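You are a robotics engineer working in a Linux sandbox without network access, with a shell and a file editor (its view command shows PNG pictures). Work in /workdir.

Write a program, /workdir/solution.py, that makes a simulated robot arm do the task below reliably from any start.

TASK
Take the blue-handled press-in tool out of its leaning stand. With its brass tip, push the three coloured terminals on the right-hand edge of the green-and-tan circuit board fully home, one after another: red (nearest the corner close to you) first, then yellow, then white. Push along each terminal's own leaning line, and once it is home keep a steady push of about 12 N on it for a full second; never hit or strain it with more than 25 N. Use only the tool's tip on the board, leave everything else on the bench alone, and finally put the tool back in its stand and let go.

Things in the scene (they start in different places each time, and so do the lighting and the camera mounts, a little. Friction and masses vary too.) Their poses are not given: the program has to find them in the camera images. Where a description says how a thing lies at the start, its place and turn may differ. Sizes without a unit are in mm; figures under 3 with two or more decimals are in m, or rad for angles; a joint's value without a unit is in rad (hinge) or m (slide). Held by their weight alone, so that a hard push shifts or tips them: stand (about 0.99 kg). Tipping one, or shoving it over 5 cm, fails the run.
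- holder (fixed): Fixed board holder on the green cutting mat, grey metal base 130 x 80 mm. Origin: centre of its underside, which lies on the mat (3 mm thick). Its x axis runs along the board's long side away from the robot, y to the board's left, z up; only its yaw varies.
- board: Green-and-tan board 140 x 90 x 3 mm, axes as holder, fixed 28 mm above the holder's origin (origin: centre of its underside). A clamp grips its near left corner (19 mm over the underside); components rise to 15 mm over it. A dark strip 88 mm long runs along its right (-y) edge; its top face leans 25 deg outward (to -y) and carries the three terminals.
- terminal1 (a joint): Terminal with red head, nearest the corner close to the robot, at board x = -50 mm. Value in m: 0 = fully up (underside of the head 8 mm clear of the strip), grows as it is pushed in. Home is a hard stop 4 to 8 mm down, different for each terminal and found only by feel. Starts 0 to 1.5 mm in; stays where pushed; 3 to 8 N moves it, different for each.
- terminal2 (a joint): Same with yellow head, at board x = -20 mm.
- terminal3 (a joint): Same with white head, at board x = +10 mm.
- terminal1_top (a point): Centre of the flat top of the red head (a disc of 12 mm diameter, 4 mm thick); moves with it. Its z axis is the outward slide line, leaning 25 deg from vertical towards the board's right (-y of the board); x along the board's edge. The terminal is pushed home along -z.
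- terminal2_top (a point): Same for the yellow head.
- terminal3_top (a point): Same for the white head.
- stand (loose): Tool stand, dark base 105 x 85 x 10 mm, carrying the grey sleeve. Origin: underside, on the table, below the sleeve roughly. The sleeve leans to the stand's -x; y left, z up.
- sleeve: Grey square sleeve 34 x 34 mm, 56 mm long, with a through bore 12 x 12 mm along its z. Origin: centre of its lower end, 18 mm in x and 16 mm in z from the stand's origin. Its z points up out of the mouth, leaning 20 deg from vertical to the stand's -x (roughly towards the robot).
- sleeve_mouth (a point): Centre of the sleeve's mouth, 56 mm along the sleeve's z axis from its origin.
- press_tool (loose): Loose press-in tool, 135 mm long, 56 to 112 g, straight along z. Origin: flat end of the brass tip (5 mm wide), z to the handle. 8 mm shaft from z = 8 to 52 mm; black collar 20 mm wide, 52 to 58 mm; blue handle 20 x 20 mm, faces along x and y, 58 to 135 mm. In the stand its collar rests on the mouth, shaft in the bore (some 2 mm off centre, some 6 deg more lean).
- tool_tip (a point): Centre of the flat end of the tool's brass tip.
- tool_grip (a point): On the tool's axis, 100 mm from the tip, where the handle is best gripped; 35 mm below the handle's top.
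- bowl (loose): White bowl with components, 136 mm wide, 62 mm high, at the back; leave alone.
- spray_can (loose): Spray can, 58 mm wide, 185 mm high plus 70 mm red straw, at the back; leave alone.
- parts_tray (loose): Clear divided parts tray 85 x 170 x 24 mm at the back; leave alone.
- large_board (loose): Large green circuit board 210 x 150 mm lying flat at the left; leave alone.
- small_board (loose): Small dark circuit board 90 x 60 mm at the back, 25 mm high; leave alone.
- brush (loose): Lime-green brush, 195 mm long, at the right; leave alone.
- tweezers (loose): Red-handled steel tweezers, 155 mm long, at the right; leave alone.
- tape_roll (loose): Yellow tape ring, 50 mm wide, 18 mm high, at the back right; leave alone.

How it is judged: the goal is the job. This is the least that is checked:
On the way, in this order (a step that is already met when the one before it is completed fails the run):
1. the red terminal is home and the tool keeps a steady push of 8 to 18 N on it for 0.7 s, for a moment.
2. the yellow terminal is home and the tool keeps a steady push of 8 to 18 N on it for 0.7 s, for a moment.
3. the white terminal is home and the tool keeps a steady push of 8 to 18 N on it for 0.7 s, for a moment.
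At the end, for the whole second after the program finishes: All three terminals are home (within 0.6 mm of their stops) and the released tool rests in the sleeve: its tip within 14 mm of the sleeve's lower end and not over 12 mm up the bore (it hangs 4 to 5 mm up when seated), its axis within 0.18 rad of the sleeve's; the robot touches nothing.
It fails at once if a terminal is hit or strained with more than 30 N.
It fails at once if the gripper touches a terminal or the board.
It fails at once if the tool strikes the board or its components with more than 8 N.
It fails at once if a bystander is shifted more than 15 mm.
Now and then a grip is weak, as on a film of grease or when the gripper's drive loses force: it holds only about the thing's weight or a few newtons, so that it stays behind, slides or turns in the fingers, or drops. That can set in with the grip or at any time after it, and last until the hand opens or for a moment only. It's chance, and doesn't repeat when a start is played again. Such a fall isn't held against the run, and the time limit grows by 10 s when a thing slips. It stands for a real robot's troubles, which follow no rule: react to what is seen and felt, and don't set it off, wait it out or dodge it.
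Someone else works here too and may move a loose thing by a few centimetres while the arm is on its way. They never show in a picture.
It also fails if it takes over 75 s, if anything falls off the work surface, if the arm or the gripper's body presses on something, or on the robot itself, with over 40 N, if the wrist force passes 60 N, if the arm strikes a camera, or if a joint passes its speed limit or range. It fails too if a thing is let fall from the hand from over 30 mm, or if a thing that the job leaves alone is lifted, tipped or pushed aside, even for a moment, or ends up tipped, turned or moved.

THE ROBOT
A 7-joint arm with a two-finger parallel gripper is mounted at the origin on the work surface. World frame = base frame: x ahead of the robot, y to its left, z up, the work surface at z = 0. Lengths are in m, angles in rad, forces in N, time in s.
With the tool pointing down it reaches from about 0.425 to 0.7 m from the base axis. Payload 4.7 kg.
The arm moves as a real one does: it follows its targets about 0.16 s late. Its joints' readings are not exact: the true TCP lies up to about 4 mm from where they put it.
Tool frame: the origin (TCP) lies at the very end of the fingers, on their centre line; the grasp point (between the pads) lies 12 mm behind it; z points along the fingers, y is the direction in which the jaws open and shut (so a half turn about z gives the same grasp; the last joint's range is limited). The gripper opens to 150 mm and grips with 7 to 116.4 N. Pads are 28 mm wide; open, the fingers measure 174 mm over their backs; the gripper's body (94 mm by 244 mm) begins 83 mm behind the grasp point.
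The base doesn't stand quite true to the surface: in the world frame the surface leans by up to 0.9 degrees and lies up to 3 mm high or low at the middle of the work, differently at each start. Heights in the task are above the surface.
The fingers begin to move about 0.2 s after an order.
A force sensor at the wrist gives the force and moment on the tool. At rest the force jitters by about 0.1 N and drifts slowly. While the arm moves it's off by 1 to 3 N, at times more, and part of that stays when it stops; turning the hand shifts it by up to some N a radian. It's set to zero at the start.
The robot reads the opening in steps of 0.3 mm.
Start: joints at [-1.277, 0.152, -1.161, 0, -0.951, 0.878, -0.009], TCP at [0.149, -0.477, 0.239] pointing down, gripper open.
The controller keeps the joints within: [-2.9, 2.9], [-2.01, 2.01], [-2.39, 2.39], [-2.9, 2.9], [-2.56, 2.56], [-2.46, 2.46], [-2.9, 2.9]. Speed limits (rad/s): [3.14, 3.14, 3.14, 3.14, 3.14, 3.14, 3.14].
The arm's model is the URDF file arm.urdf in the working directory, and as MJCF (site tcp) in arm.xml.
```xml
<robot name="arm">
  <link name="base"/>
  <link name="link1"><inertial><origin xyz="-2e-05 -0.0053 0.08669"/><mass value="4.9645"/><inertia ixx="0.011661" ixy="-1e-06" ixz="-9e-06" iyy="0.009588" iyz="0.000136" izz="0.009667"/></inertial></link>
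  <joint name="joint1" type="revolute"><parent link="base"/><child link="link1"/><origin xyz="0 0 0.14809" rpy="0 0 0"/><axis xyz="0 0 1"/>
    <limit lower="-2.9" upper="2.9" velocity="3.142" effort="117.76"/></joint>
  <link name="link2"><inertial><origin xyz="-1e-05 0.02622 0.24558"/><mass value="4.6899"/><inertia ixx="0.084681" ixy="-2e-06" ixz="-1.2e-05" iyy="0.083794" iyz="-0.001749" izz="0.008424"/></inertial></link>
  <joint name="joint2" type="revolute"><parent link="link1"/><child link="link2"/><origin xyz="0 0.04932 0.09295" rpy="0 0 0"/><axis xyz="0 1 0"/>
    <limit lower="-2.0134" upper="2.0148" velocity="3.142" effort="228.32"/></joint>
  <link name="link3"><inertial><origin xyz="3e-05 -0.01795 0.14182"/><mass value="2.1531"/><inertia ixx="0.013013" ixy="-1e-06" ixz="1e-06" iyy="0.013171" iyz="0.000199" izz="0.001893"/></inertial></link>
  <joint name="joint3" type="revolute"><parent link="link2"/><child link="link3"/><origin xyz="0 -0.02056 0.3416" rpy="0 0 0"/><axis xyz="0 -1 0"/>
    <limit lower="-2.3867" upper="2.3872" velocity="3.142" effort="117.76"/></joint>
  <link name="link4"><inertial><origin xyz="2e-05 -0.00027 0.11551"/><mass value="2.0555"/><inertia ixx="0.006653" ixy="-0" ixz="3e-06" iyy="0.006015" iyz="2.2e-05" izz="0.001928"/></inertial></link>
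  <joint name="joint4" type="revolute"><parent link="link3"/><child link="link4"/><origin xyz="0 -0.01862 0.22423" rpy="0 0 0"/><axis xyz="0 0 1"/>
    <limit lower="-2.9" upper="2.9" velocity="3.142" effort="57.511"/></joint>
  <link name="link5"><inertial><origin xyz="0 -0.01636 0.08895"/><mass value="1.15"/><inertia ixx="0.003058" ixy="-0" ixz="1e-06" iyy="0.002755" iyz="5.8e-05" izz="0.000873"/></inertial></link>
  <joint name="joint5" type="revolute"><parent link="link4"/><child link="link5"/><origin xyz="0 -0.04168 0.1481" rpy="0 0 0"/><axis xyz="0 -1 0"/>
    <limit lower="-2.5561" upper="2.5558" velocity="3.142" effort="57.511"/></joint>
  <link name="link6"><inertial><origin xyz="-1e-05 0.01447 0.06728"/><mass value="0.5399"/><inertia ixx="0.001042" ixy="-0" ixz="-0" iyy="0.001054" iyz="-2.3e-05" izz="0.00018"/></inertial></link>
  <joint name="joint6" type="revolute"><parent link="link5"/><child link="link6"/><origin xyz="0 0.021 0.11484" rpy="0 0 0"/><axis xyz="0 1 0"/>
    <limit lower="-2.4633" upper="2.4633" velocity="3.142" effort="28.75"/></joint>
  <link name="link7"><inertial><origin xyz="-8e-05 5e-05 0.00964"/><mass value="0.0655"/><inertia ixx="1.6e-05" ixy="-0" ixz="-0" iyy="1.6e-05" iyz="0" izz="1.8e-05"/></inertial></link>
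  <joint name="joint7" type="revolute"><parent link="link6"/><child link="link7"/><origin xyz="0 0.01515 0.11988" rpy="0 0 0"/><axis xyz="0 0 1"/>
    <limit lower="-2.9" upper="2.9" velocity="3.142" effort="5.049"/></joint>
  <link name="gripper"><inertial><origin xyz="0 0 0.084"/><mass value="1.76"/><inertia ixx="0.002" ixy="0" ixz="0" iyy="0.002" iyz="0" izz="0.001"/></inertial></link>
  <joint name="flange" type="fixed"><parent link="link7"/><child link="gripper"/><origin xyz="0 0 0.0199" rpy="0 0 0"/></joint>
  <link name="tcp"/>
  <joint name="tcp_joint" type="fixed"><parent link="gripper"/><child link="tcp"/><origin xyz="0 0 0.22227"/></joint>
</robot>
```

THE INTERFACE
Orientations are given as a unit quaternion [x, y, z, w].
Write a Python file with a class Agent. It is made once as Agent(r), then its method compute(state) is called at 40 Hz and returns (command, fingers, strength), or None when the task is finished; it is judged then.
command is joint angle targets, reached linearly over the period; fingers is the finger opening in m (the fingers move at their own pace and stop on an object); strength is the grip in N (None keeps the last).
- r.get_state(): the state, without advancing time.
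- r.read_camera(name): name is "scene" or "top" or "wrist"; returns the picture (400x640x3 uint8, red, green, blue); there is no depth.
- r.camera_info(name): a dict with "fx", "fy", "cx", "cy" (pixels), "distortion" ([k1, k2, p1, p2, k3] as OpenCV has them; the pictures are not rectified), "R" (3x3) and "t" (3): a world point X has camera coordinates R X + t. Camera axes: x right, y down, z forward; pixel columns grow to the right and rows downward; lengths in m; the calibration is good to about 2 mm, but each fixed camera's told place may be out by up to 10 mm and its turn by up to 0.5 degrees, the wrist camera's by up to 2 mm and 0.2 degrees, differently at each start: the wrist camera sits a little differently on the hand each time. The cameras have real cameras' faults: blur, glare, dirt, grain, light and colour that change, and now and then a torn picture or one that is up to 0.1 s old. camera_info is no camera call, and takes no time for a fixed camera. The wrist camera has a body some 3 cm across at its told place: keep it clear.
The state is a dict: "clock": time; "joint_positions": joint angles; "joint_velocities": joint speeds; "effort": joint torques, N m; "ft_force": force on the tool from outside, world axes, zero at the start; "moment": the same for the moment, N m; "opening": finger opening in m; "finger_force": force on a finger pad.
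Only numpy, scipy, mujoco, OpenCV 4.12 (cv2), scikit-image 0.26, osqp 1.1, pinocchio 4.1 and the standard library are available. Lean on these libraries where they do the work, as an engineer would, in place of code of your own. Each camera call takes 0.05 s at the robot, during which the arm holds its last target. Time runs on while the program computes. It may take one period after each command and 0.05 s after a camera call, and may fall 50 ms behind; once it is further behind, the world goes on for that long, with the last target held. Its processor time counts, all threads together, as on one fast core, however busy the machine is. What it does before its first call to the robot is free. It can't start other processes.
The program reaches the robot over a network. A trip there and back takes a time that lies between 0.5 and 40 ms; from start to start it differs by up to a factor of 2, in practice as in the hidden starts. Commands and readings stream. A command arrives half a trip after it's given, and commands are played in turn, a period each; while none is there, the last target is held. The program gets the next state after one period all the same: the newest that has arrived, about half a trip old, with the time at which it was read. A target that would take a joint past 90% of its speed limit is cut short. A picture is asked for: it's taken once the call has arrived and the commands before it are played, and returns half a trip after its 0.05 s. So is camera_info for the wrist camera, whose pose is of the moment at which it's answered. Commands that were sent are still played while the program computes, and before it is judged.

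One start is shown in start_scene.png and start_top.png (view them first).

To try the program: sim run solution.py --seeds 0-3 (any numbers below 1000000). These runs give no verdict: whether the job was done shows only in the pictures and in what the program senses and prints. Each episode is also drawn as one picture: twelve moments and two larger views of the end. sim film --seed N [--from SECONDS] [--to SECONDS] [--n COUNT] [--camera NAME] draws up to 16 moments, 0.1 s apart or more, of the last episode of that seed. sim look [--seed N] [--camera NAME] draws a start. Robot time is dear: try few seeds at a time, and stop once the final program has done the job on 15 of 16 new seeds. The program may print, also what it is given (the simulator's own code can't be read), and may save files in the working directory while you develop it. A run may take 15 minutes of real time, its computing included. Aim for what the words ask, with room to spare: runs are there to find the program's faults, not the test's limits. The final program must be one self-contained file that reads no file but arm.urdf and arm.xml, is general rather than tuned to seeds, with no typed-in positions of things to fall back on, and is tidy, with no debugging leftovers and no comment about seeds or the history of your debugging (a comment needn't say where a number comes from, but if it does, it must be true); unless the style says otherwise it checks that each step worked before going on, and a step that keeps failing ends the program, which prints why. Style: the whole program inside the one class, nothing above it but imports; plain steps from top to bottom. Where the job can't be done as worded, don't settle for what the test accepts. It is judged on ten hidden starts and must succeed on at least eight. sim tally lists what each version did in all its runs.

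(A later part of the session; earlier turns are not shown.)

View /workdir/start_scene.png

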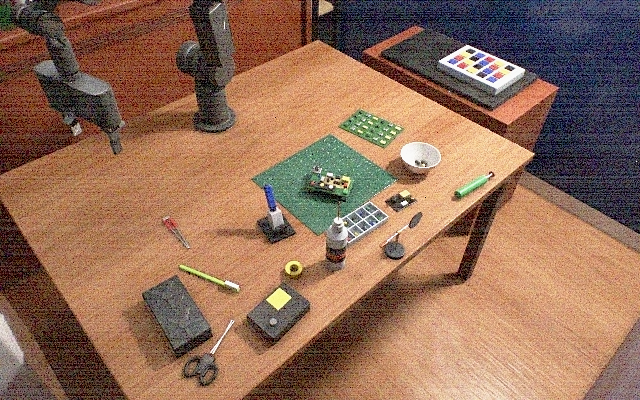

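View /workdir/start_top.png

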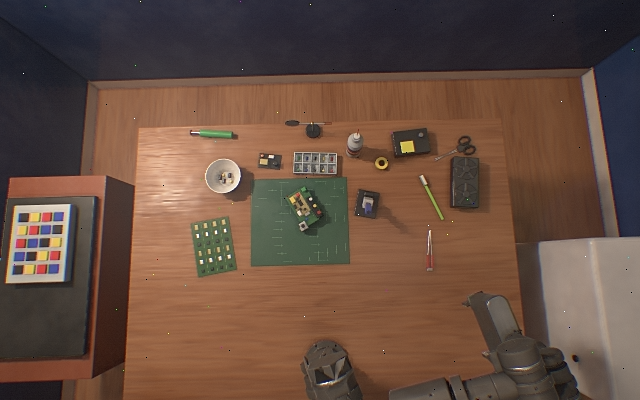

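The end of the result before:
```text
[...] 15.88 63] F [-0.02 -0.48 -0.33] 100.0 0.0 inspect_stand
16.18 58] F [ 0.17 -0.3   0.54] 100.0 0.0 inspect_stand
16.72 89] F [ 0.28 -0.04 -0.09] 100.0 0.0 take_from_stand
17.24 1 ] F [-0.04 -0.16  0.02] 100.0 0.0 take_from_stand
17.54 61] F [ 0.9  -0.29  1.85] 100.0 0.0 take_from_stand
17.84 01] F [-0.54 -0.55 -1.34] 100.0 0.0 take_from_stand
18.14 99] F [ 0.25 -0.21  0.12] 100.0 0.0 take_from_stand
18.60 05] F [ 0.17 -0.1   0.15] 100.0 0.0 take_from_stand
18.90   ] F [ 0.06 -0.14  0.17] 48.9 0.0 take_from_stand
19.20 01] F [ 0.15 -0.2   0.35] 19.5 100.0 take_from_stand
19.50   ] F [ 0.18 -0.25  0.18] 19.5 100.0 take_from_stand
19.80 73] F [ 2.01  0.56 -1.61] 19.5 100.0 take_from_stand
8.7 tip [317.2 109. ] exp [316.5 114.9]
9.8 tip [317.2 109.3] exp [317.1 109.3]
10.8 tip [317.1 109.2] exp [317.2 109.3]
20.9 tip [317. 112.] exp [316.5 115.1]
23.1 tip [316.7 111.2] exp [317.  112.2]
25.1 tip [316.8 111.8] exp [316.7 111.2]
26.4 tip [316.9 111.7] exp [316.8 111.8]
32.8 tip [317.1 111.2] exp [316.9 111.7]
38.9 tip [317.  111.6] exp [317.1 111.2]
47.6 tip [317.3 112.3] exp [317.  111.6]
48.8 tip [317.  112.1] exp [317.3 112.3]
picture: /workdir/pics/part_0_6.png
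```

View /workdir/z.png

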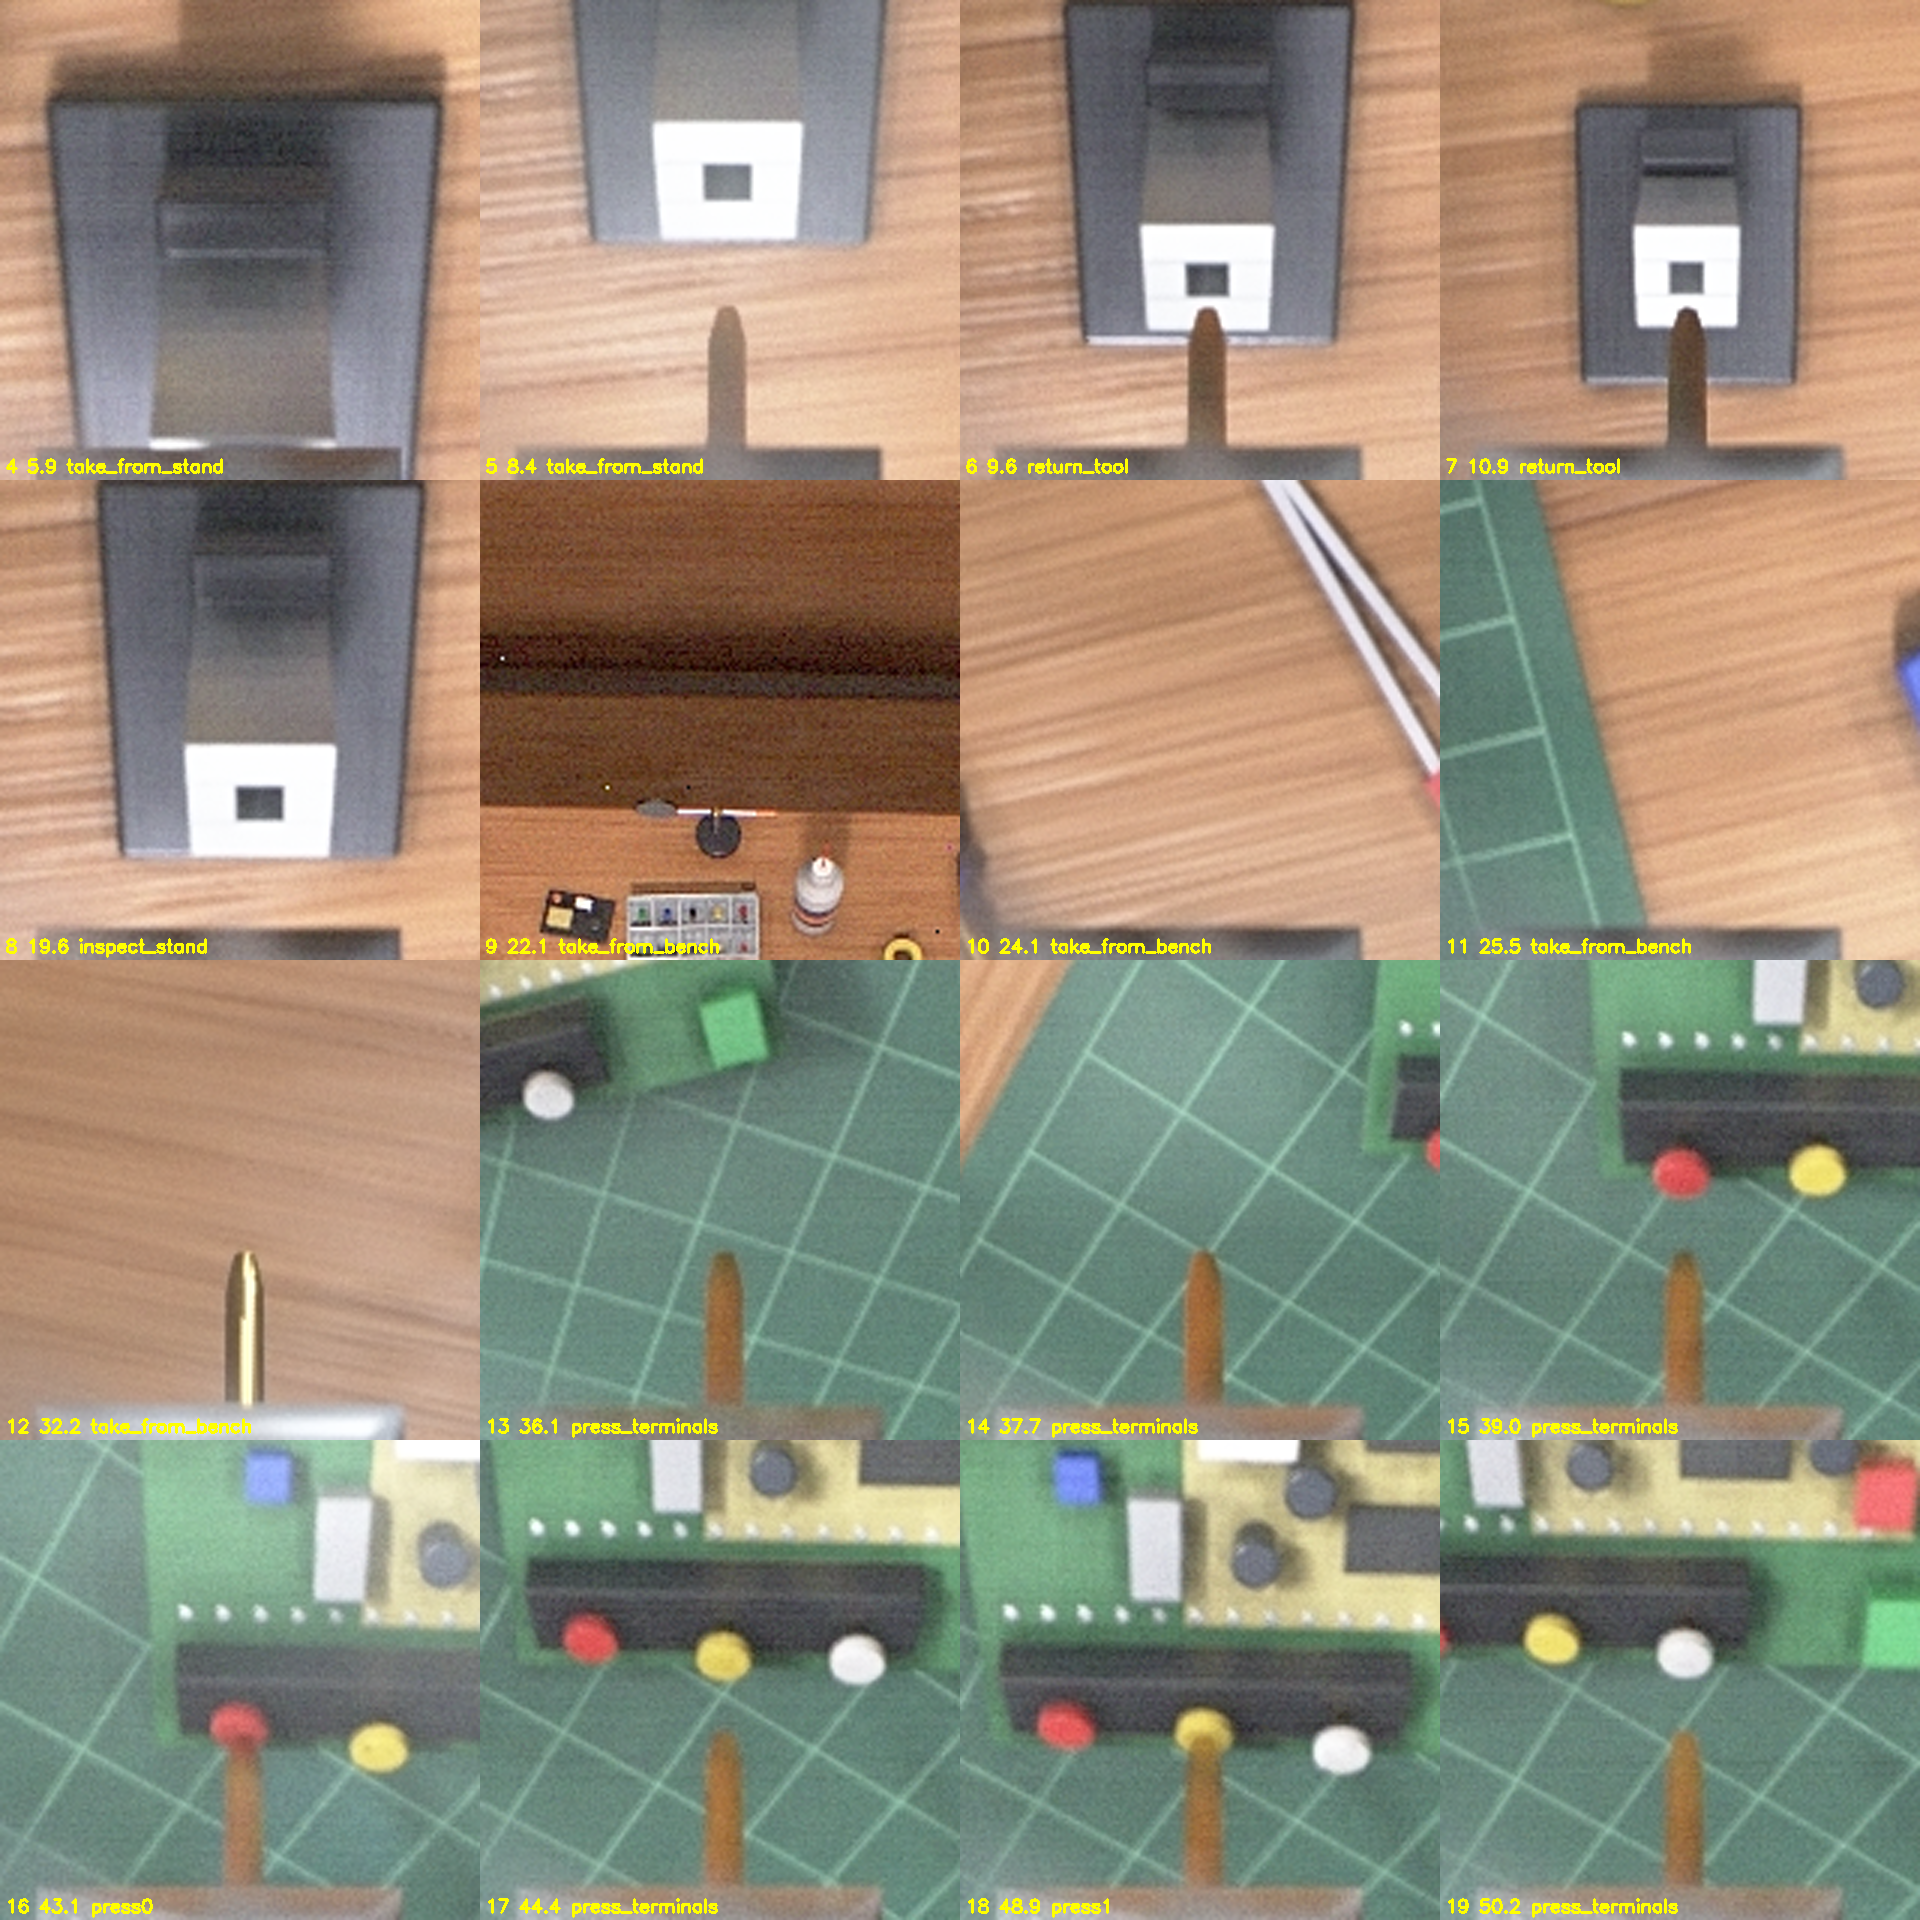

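```bash
cd /workdir; python dev/tr.py 60118 5 press0 | cut -c1-100; python dev/jr.py 60118 8 press0 | sed 's/cmd.*err/err/'
python - <<'E'
s=open('solution.py').read()
a=s.index('    def sight_tip'); b=s.index('    # ------------------------------------------------------------------ fitting')
s=s[:a]+'''    def sight_tip(self, view):
        """The pixel at the end of the shaft that rises from behind the bracket, or None.

        Glare and gleam change the brass's colour, so the shaft is known by having an edge on both sides.
        """
        expected = round(self.project(view, self.place(view.hand, self.held[:3, 3]))[0])
        rgb = view.rgb[:self.BRACKET_ROW]
        colour = (3 * rgb - 2 * rgb.mean(2, keepdims=True))     # differences in hue count threefold
        handle = np.nonzero(self.shade(rgb[:, expected - 12:expected + 13], "blue").min(1) > 20)[0]
        foot = self.BRACKET_ROW - (len(handle) + 16 if self.BRACKET_ROW - 1 in handle else 0)

        columns = np.arange(expected - 5, expected + 6)
        left, right = (norm(colour[:, columns + 4 * side] - colour[:, columns + 9 * side], axis=2) for side in (-1, 1))
        fitness = np.minimum(left, right)[foot - 25:foot].mean(0)
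        column = np.average(columns, weights=np.maximum(fitness - 0.7 * fitness.max(), 1e-9))
        middle, left, right = (colour[:, round(column) + k - 1:round(column) + k + 2].mean(1) for k in (0, -10, 10))
        contrast = np.minimum(norm(middle - left, axis=1), norm(middle - right, axis=1))

        starts = [row for row in range(foot - 8, foot - 30, -1) if contrast[row:row + 8].min() > 25]
        if not starts:
            return None
        row = starts[0]
        while row > 5 and contrast[row] > min(norm(middle[row] - middle[row + 3:row + 8].mean(0)) + 8,
                                              0.55 * contrast[row + 3:row + 8].mean()):
            row -= 1
        change = norm(np.diff(middle[row - 3:row + 5], axis=0), axis=1)
        return np.array([column, row + np.average(np.arange(-2.5, 4), weights=change ** 2 + 1e-9)])

'''+s[b:]
open('solution.py','w').write(s)
E
python dev/t5.py
cat > dev/t7.py <<'E'
from off import *
import vis
log,pics=load(sys.argv[1]); V=[view(pics[int(k)]) for k in sys.argv[2:4]]
f=A.fit
def fit(*a):
    T,q=f(*a); print(round(q,2),T[:3,3]*1e3,A.place(T,(0,0,.1))*1e3); return T,q
A.fit=fit
for sh in ('brass',None):
    A.shaft_part=(A.shaft_part[0],sh); T=A.fit_fallen_tool(V)
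for v in V: v.P=v.matrix
cv2.imwrite('z.png',vis.draw(V,[A.place(T,A.handle_part[0]),A.place(T,A.shaft_part[0])],size=110))
E
python dev/t7.py 69899 10 11
```

View /workdir/z.png

```text
press0
13.70 cmd [0. 0. 0.] at [ 0.35  0.49 -0.49] F [-0.02 -0.03 -0.03] 19.5 99.8 press0
13.98 cmd [0. 0. 0.] at [ 0.14  0.09 -0.14] F [-0.03 -0.07 -0.05] 19.5 99.8 press0
14.11 cmd [-0.3   0.8  -3.78] at [ 0.08  0.01 -0.08] F [-0.03  0.17 -0.11] 19.5 99.8 press0
14.23 cmd [-0.26  0.8  -7.53] at [-0.36 -2.2   0.43] F [0.07 0.48 0.25] 19.5 99.8 press0
14.36 cmd [ -0.23   0.8  -11.28] at [-0.73 -2.94 -2.32] F [-0.64  0.03  0.28] 19.5 99.8 press0
14.48 cmd [ -0.2    0.8  -14.43] at [-0.49 -0.64 -8.52] F [ 0.12  0.28 -0.36] 19.5 99.8 press0
14.61 cmd [ -0.18   0.8  -16.31] at [ -0.49   0.31 -13.19] F [-0.13 -0.01 -0.92] 19.5 99.8 press0
14.73 cmd [ -0.17   0.8  -17.42] at [ -0.49   0.77 -16.13] F [-0.01  0.14 -0.11] 19.5 99.8 press0
14.86 cmd [ -0.16   0.8  -18.18] at [ -0.37   0.88 -17.4 ] F [-0.17 -0.02  0.47] 19.5 99.8 press0
14.98 cmd [ -0.15   0.8  -18.93] at [ -0.29   0.73 -17.95] F [-0.36  0.14  0.26] 19.5 99.8 press0
15.11 cmd [ -0.15   0.8  -19.68] at [ -0.21   0.78 -18.65] F [-0.17  0.1   0.31] 19.5 99.8 press0
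15.23 cmd [ -0.14   0.8  -20.43] at [ -0.18   0.76 -19.35] F [-0.2   0.01  0.01] 19.5 99.8 press0
15.36 cmd [ -0.13   0.8  -21.18] at [ -0.16   0.79 -20.11] F [-0.17 -0.04  0.15] 19.5 99.8 press0
15.48 cmd [ -0.13   0.8  -21.93] at [ -0.14   0.79 -20.86] F [-0.06 -0.01  0.16] 19.5 99.8 press0
15.61 cmd [  0.05   0.66 -21.98] at [ -0.32   0.63 -21.21] F [0.29 0.37 1.55] 19.5 99.8 press0
15.73 cmd [  0.94  -0.06 -22.38] at [ -0.41   0.45 -21.21] F [-0.14  0.8   2.56] 19.5 99.8 press0
15.86 cmd [  1.83  -0.77 -22.78] at [ -0.42   0.45 -21.22] F [0.33 0.27 2.4 ] 19.5 99.8 press0
15.98 cmd [  2.72  -1.48 -23.18] at [ -0.4    0.45 -21.23] F [0.22 0.58 2.59] 19.5 99.8 press0
16.11 cmd [  3.61  -2.19 -23.58] at [ -0.42   0.49 -21.21] F [0.37 0.39 2.59] 19.5 99.8 press0
16.23 cmd [  2.55  -1.34 -23.7 ] at [  0.8   -0.97 -21.41] F [-0.1  -0.1   3.79] 19.5 99.8 press0
16.36 cmd [  2.56  -1.33 -24.69] at [  1.02  -1.17 -21.92] F [ 0.07 -0.02  4.12] 19.5 99.8 press0
16.48 cmd [  2.57  -1.33 -25.68] at [  0.97  -1.17 -22.93] F [ 0.2  -0.22  4.36] 19.5 99.8 press0
16.61 cmd [  2.58  -1.33 -26.67] at [  1.06  -1.21 -23.97] F [-0.04  0.1   3.85] 19.5 99.8 press0
16.73 cmd [  2.58  -1.32 -27.66] at [  1.11  -1.23 -25.  ] F [-0.45  0.06  3.92] 19.5 99.8 press0
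16.86 cmd [  2.59  -1.32 -28.65] at [  1.17  -1.25 -26.01] F [-0.89  0.19  4.03] 19.5 99.8 press0
16.98 cmd [  2.6   -1.32 -29.61] at [  1.11  -1.28 -26.86] F [-0.55  0.35  5.03] 19.5 99.8 press0
17.11 cmd [  2.61  -1.32 -30.28] at [  0.88  -1.35 -26.96] F [1.23 0.89 7.66] 19.5 99.8 press0
17.23 cmd [  2.61  -1.31 -30.69] at [  0.47  -1.6  -27.02] F [0.9  1.29 9.06] 19.5 99.8 press0
17.36 cmd [  2.62  -1.31 -30.95] at [  0.18  -1.8  -27.07] F [ 1.15  1.3  10.3 ] 19.5 99.8 press0
17.48 cmd [  2.62  -1.31 -31.13] at [  0.01  -1.93 -27.09] F [ 1.06  1.42 10.61] 19.5 99.8 press0
17.61 cmd [  2.62  -1.31 -31.24] at [ -0.06  -1.95 -27.1 ] F [ 1.61  1.42 11.47] 19.5 99.8 press0
17.73 cmd [  2.62  -1.31 -31.34] at [ -0.22  -2.1  -27.11] F [ 1.11  1.3  11.46] 19.5 99.8 press0
17.86 cmd [  2.62  -1.31 -31.41] at [ -0.25  -2.09 -27.1 ] F [ 1.29  1.41 11.57] 19.5 99.8 press0
17.98 cmd [  2.62  -1.31 -31.44] at [ -0.25  -2.06 -27.15] F [ 1.43  1.32 11.85] 19.5 99.8 press0
18.11 cmd [  2.62  -1.31 -31.45] at [ -0.26  -2.1  -27.13] F [ 1.45  1.34 12.04] 19.5 99.8 press0
18.23 cmd [  2.62  -1.31 -31.45] at [ -0.26  -2.07 -27.16] F [ 1.6   1.31 11.97] 19.5 99.8 press0
18.36 cmd [  2.62  -1.31 -31.45] at [ -0.27  -2.09 -27.12] F [ 1.4   1.4  12.07] 19.5 99.8 press0
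18.48 cmd [  2.62  -1.31 -31.45] at [ -0.28  -2.1  -27.12] F [ 1.47  1.37 12.08] 19.5 99.8 press0
18.61 cmd [  2.62  -1.31 -31.43] at [ -0.26  -2.09 -27.14] F [ 1.46  1.25 12.1 ] 19.5 99.8 press0
press0 [ 0.3 -0.1 -1.7 -0.3 -0.5  0.8 -2.0] grav [  0.0 -24.2  26.3  -2.7   3.5  -0.6  -0.0]
13.70 err [-0.1 -0.6 -0.9  0.7 -0.6  0.1 -0.1] eff [ 3.8 10.9 10.5 -3.2  2.4 -1.1  0.2] 0.0
14.06 err [ 0.1  1.6  6.2  0.0 -1.0  3.4 -1.5] eff [ 3.2 10.0  9.7 -3.1  2.3 -1.3  0.2] 0.1
14.26 err [-3.9  2.2 19.0  1.7 -2.0  6.2 -7.1] eff [  3.8   2.7 -10.8  -3.7   2.3  -1.2   0.1] 1.0
14.46 err [-4.2  2.6 15.2  1.5 -2.4  6.3 -7.4] eff [ 3.8 -3.9 -9.8 -3.1  2.4 -1.3  0.2] 0.6
14.66 err [-2.2  2.8  7.1  0.9 -1.2  3.4 -4.1] eff [  3.7 -11.1  -9.7  -3.1   2.4  -1.2   0.2] 0.6
14.86 err [-1.1  1.7  3.2  0.4 -0.6  1.7 -2.0] eff [  3.7 -11.7  -9.9  -3.1   2.3  -1.2   0.2] 0.5
15.06 err [-0.9  0.4  2.4  0.3 -0.4  1.3 -1.6] eff [  3.8 -11.7 -10.0  -3.1   2.3  -1.2   0.1] 0.2
15.26 err [-0.9  0.1  2.2  0.3 -0.4  1.3 -1.6] eff [  3.8 -11.7 -10.0  -3.1   2.3  -1.2   0.2] 0.1
15.46 err [-0.9 -0.0  2.2  0.3 -0.4  1.3 -1.6] eff [  3.8 -11.7  -9.9  -3.1   2.3  -1.2   0.2] 0.2
15.66 err [-1.6 -0.3  0.5 -0.7  0.3 -0.2 -0.1] eff [  4.1 -10.6 -10.6  -2.5   2.1  -1.1   0.2] 2.5
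15.86 err [-5.4 -0.4  0.4 -0.9  0.4 -0.2 -0.0] eff [  4.3  -9.8 -11.0  -1.9   1.9  -1.1   0.2] 2.5
16.06 err [-9.4 -0.4  0.4 -0.9  0.3 -0.3 -0.0] eff [  4.3  -8.9 -11.6  -1.4   1.7  -1.0   0.2] 2.7
16.26 err [-3.7 -0.5  2.4 -0.8  0.2  0.5 -1.3] eff [  3.6  -8.2 -12.4  -0.9   1.5  -0.9   0.3] 4.0
16.46 err [-4.9 -0.5  3.4 -0.3 -0.5  0.9  2.2] eff [  4.5  -8.2 -11.7  -1.2   2.0  -0.8   0.2] 4.2
16.66 err [-4.9 -0.5  3.3  0.1 -0.2  1.0  1.1] eff [  4.6  -8.1 -11.6  -1.6   1.6  -0.8   0.2] 4.4
16.86 err [-5.0 -0.5  3.4  0.6 -0.2  0.8 -0.5] eff [  4.8  -8.1 -11.6  -1.9   1.7  -0.7   0.2] 4.2
17.06 err [-4.9 -0.7  3.7 -0.2  0.1  0.9 -2.0] eff [  4.9  -7.9 -12.6  -1.2   1.5  -0.9   0.2] 6.8
17.26 err [-4.7 -1.0  3.5 -1.7  0.7  0.3 -1.4] eff [  5.4  -7.8 -13.6  -0.3   1.2  -0.9   0.2] 9.7
17.46 err [-4.8 -1.0  3.4 -2.5  1.2 -0.3 -1.1] eff [  5.8  -7.7 -14.1   0.1   1.1  -0.8   0.3] 10.7
17.66 err [-4.8 -1.1  3.4 -3.0  1.4 -0.7 -0.8] eff [  5.9  -7.7 -14.3   0.3   1.0  -0.7   0.3] 11.3
17.86 err [-4.9 -1.2  3.5 -3.1  1.3 -0.7 -0.7] eff [  6.1  -7.6 -14.6   0.3   1.0  -0.8   0.3] 11.8
18.06 err [-4.9 -1.2  3.4 -3.1  1.4 -0.7 -0.6] eff [  6.1  -7.6 -14.7   0.3   1.1  -0.9   0.3] 11.9
18.26 err [-4.9 -1.2  3.4 -3.1  1.4 -0.7 -0.5] eff [  6.2  -7.6 -14.7   0.3   1.1  -0.8   0.3] 12.2
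18.46 err [-4.9 -1.2  3.4 -3.1  1.4 -0.7 -0.5] eff [  6.2  -7.6 -14.7   0.3   1.1  -0.9   0.3] 12.1
18.66 err [-4.9 -1.2  3.4 -3.1  1.4 -0.7 -0.5] eff [  6.2  -7.6 -14.7   0.3   1.1  -0.8   0.3] 12.2
08813 [ 372. -216.  110.] [566. 118.  35.] 6:[318.  111.1] 7:[317.6 111. ] 8:[317.3 111.3] 9:[317.5 108.8] 11:[317.4 108.6] 13:[317.4 110.5] 15:[317.8 111. ] 16:[318.  111.1] 17:None
60118 [ 482. -286.  110.] [502. 144.  35.] 5:[315.9 110.4] 6:[315.9 111. ] 7:[315.6 110.8] 8:[315.9 110.7] 10:[315.9 110.7] 12:[315.7 110.6] 14:[315.8 110.6] 15:[315.7 110.5]
66960 [ 376. -214.  110.] [602. 230.  35.] 5:[317.1 109.1] 6:[317.1 109.3] 7:[317. 109.] 11:[317.1 112.1] 12:[316.6 111.9] 13:[316.7 112.4] 14:[317.  112.3] 16:[317.  112.1] 18:[316.9 112.2] 20:[317.  112.5] 21:[317.  112.4]
69899 [ 580. -220.  110.] [488. 174.  35.] 5:[316.7 111.5] 6:[316.9 112. ] 7:[317.  112.1] 12:[316.4 128.8] 13:[315.9 107.1] 14:[315.5 107. ] 15:[315.5 107.4] 17:[315.7 106.8] 19:[315.8 106.7] 21:[316.   95.9]
77927 [ 470. -244.  110.] [582.  36.  35.] 5:[316.2 111.6] 6:[316.3 111.9] 7:[316.8 111.8] 8:[316.2 111.9] 10:[316.2 111.5] 12:[316.1 111.8] 14:[316.2 112.3] 15:[316.3 112.3]
91113 [ 520. -206.  110.] [530. 108.  35.] 6:[316.6 112. ] 7:[316.6 112.2] 8:[315.9 112.3] 9:[316.3 112.2] 11:[316.6  93.2] 13:[316.1  94.6] 15:[316.5 112.3] 16:[316.6 112.2] 17:None
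0.42 [ 525.3 -179.3   12.1] [ 428.1 -202.4   15.6]
0.7 [ 336.  -223.9   19. ] [ 433.4 -201.1   15.7]
0.42 [ 525.6 -179.    11.9] [ 428.4 -202.3   16.3]
0.73 [ 336.  -223.9   18.1] [ 433.3 -201.1   15.9]
```

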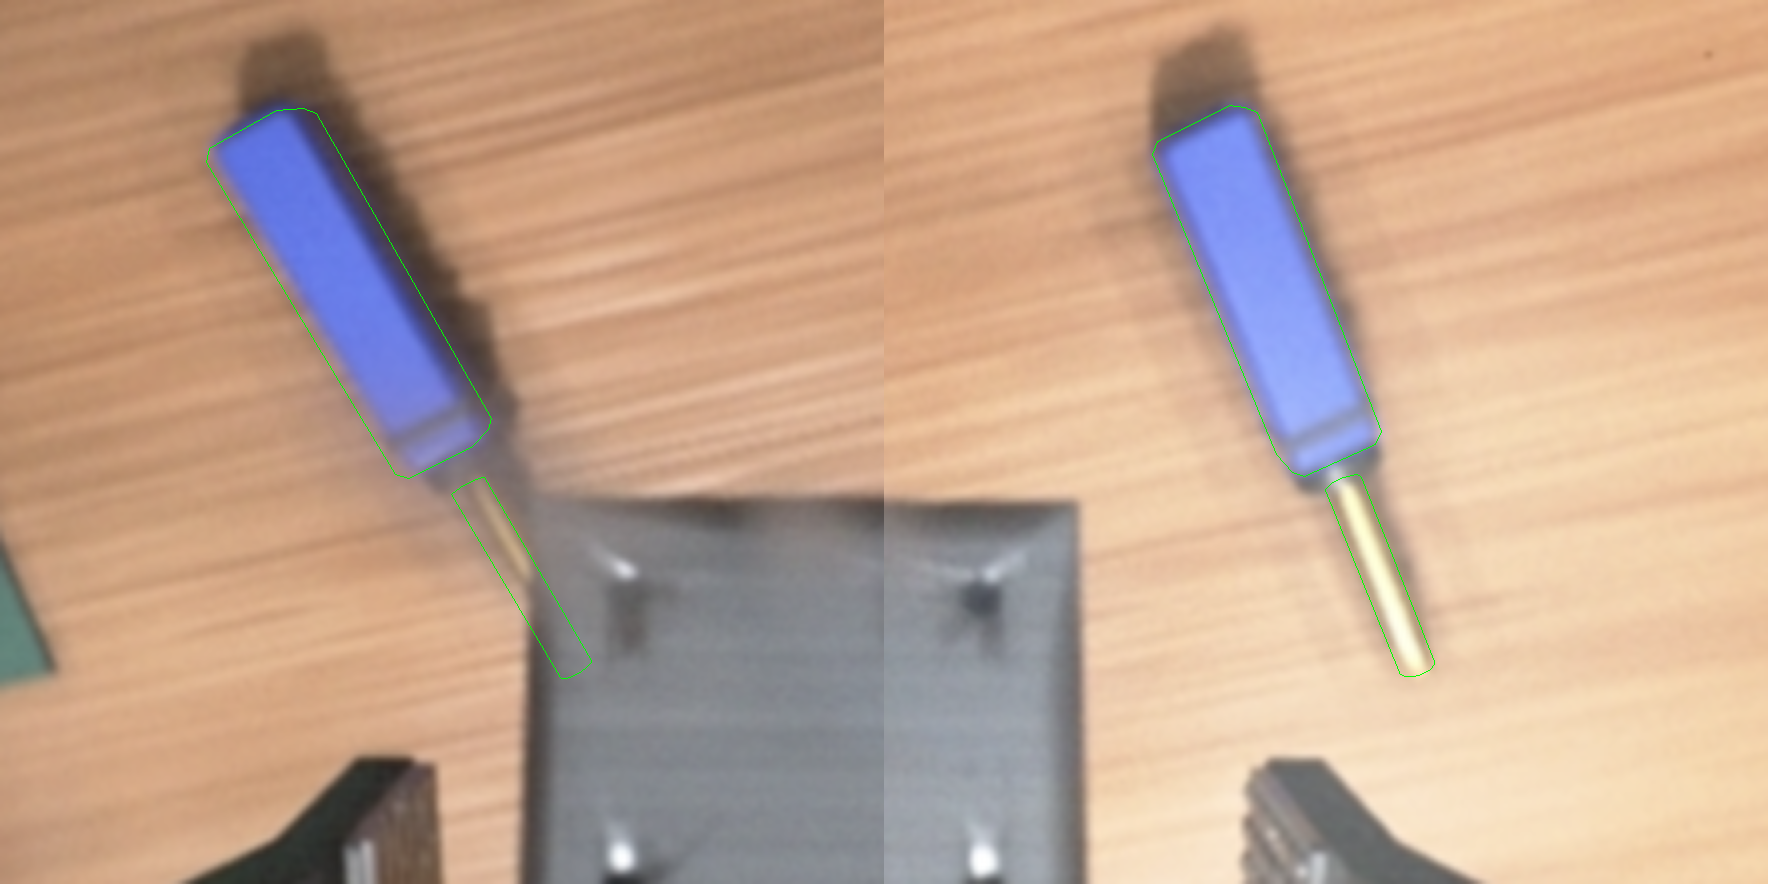

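```bash
cd /workdir; cat > dev/t8.py <<'E'
from off import *
np.set_printoptions(precision=0,linewidth=200)
log,pics=load('60118'); G=0
for k in (5,6,7,8,10,12,14,15):
    rgb=view(pics[k]).rgb; gy,gx=np.gradient(rgb,axis=(0,1)); G=G+np.sqrt((gx**2+gy**2).sum(2))/8
for r in list(range(107,128))+[135,142,149]: print(r,G[r,305:327].astype(int))
E
python dev/t8.py
```

```text
107 [ 5  2  4  5  5  5  6  7  6  9 10  8  7  6  5  5  5  5  5  6  7  7]
108 [ 6  3  2  5  7  7  6  7  9 11 10  9  8  7  6  5  4  5  5  6  6  5]
109 [ 7  6  6  4  6  7  6  9 10 11 11 11 11 10  7  5  4  5  5  6  5  5]
110 [ 7  7  7  6  4  4  9 11 12 16 19 20 20 19 14  8  5  4  4  4  4  5]
111 [ 5  8  8  6  5  5  9 15 21 23 23 22 22 23 23 16  9  6  5  4  5  4]
112 [ 5  5  6  6  8  8 10 21 27 22 16 14 14 18 24 22 14  8  5  5  4  3]
113 [ 6  4  3  7  8  9 14 25 27 16  8  7  8 12 21 26 18  9  7  4  3  3]
114 [ 5  5  6  4  7 10 18 27 24 12  6  4  6  9 18 27 22 12  6  4  3  3]
115 [ 4  7  8  6  5 12 23 29 21  9  5  4  5  8 16 25 24 14  8  6  4  3]
116 [ 6  7  7  8  9 13 26 29 17  7  4  3  4  7 13 23 25 17 11  8  6  5]
117 [ 7  6  6  8 11 17 27 26 13  6  4  3  4  6 11 20 24 20 13  9  7  6]
118 [ 6  5  6  8 11 20 28 22 10  5  4  3  4  6  9 17 23 20 13  9  7  6]
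119 [ 7  6  7  9 13 22 26 17  7  5  4  3  4  5  8 14 21 20 14 10  7  6]
120 [ 9  8  9 10 15 22 23 13  6  5  4  3  4  5  7 11 18 21 16 11  9  8]
121 [ 8  8  8 11 16 21 19 10  6  4  3  3  4  5  6 10 16 19 17 12  9  7]
122 [ 4  4  5  9 16 21 17  9  5  4  3  2  3  4  6  9 15 19 15 10  8  6]
123 [ 6  5  4  7 17 22 16  8  5  4  2  2  3  4  5  8 15 20 15  8  7  6]
124 [ 6  7  8 10 18 23 16  8  5  3  2  2  3  4  5  8 14 20 17  9  6  7]
125 [ 4  7 10 12 19 23 16  8  4  3  2  2  3  4  5  8 15 21 18 12  8  5]
126 [ 5  5  8 11 21 25 16  7  4  3  2  2  3  4  5  8 16 23 19 12  9  7]
127 [ 6  7  6 11 23 26 16  7  4  3  2  1  3  4  4  8 17 25 20 10  7  9]
135 [ 6  5  5 10 20 22 12  6  4  3  2  2  3  3  4  7 15 20 14  6  3  3]
142 [ 2  3  5 10 22 24 13  6  3  2  2  2  3  3  5  8 15 22 18  9  5  5]
149 [ 3  3  6 13 22 21 10  5  3  2  2  3  4  4  5  9 17 23 15  8  6  4]
```

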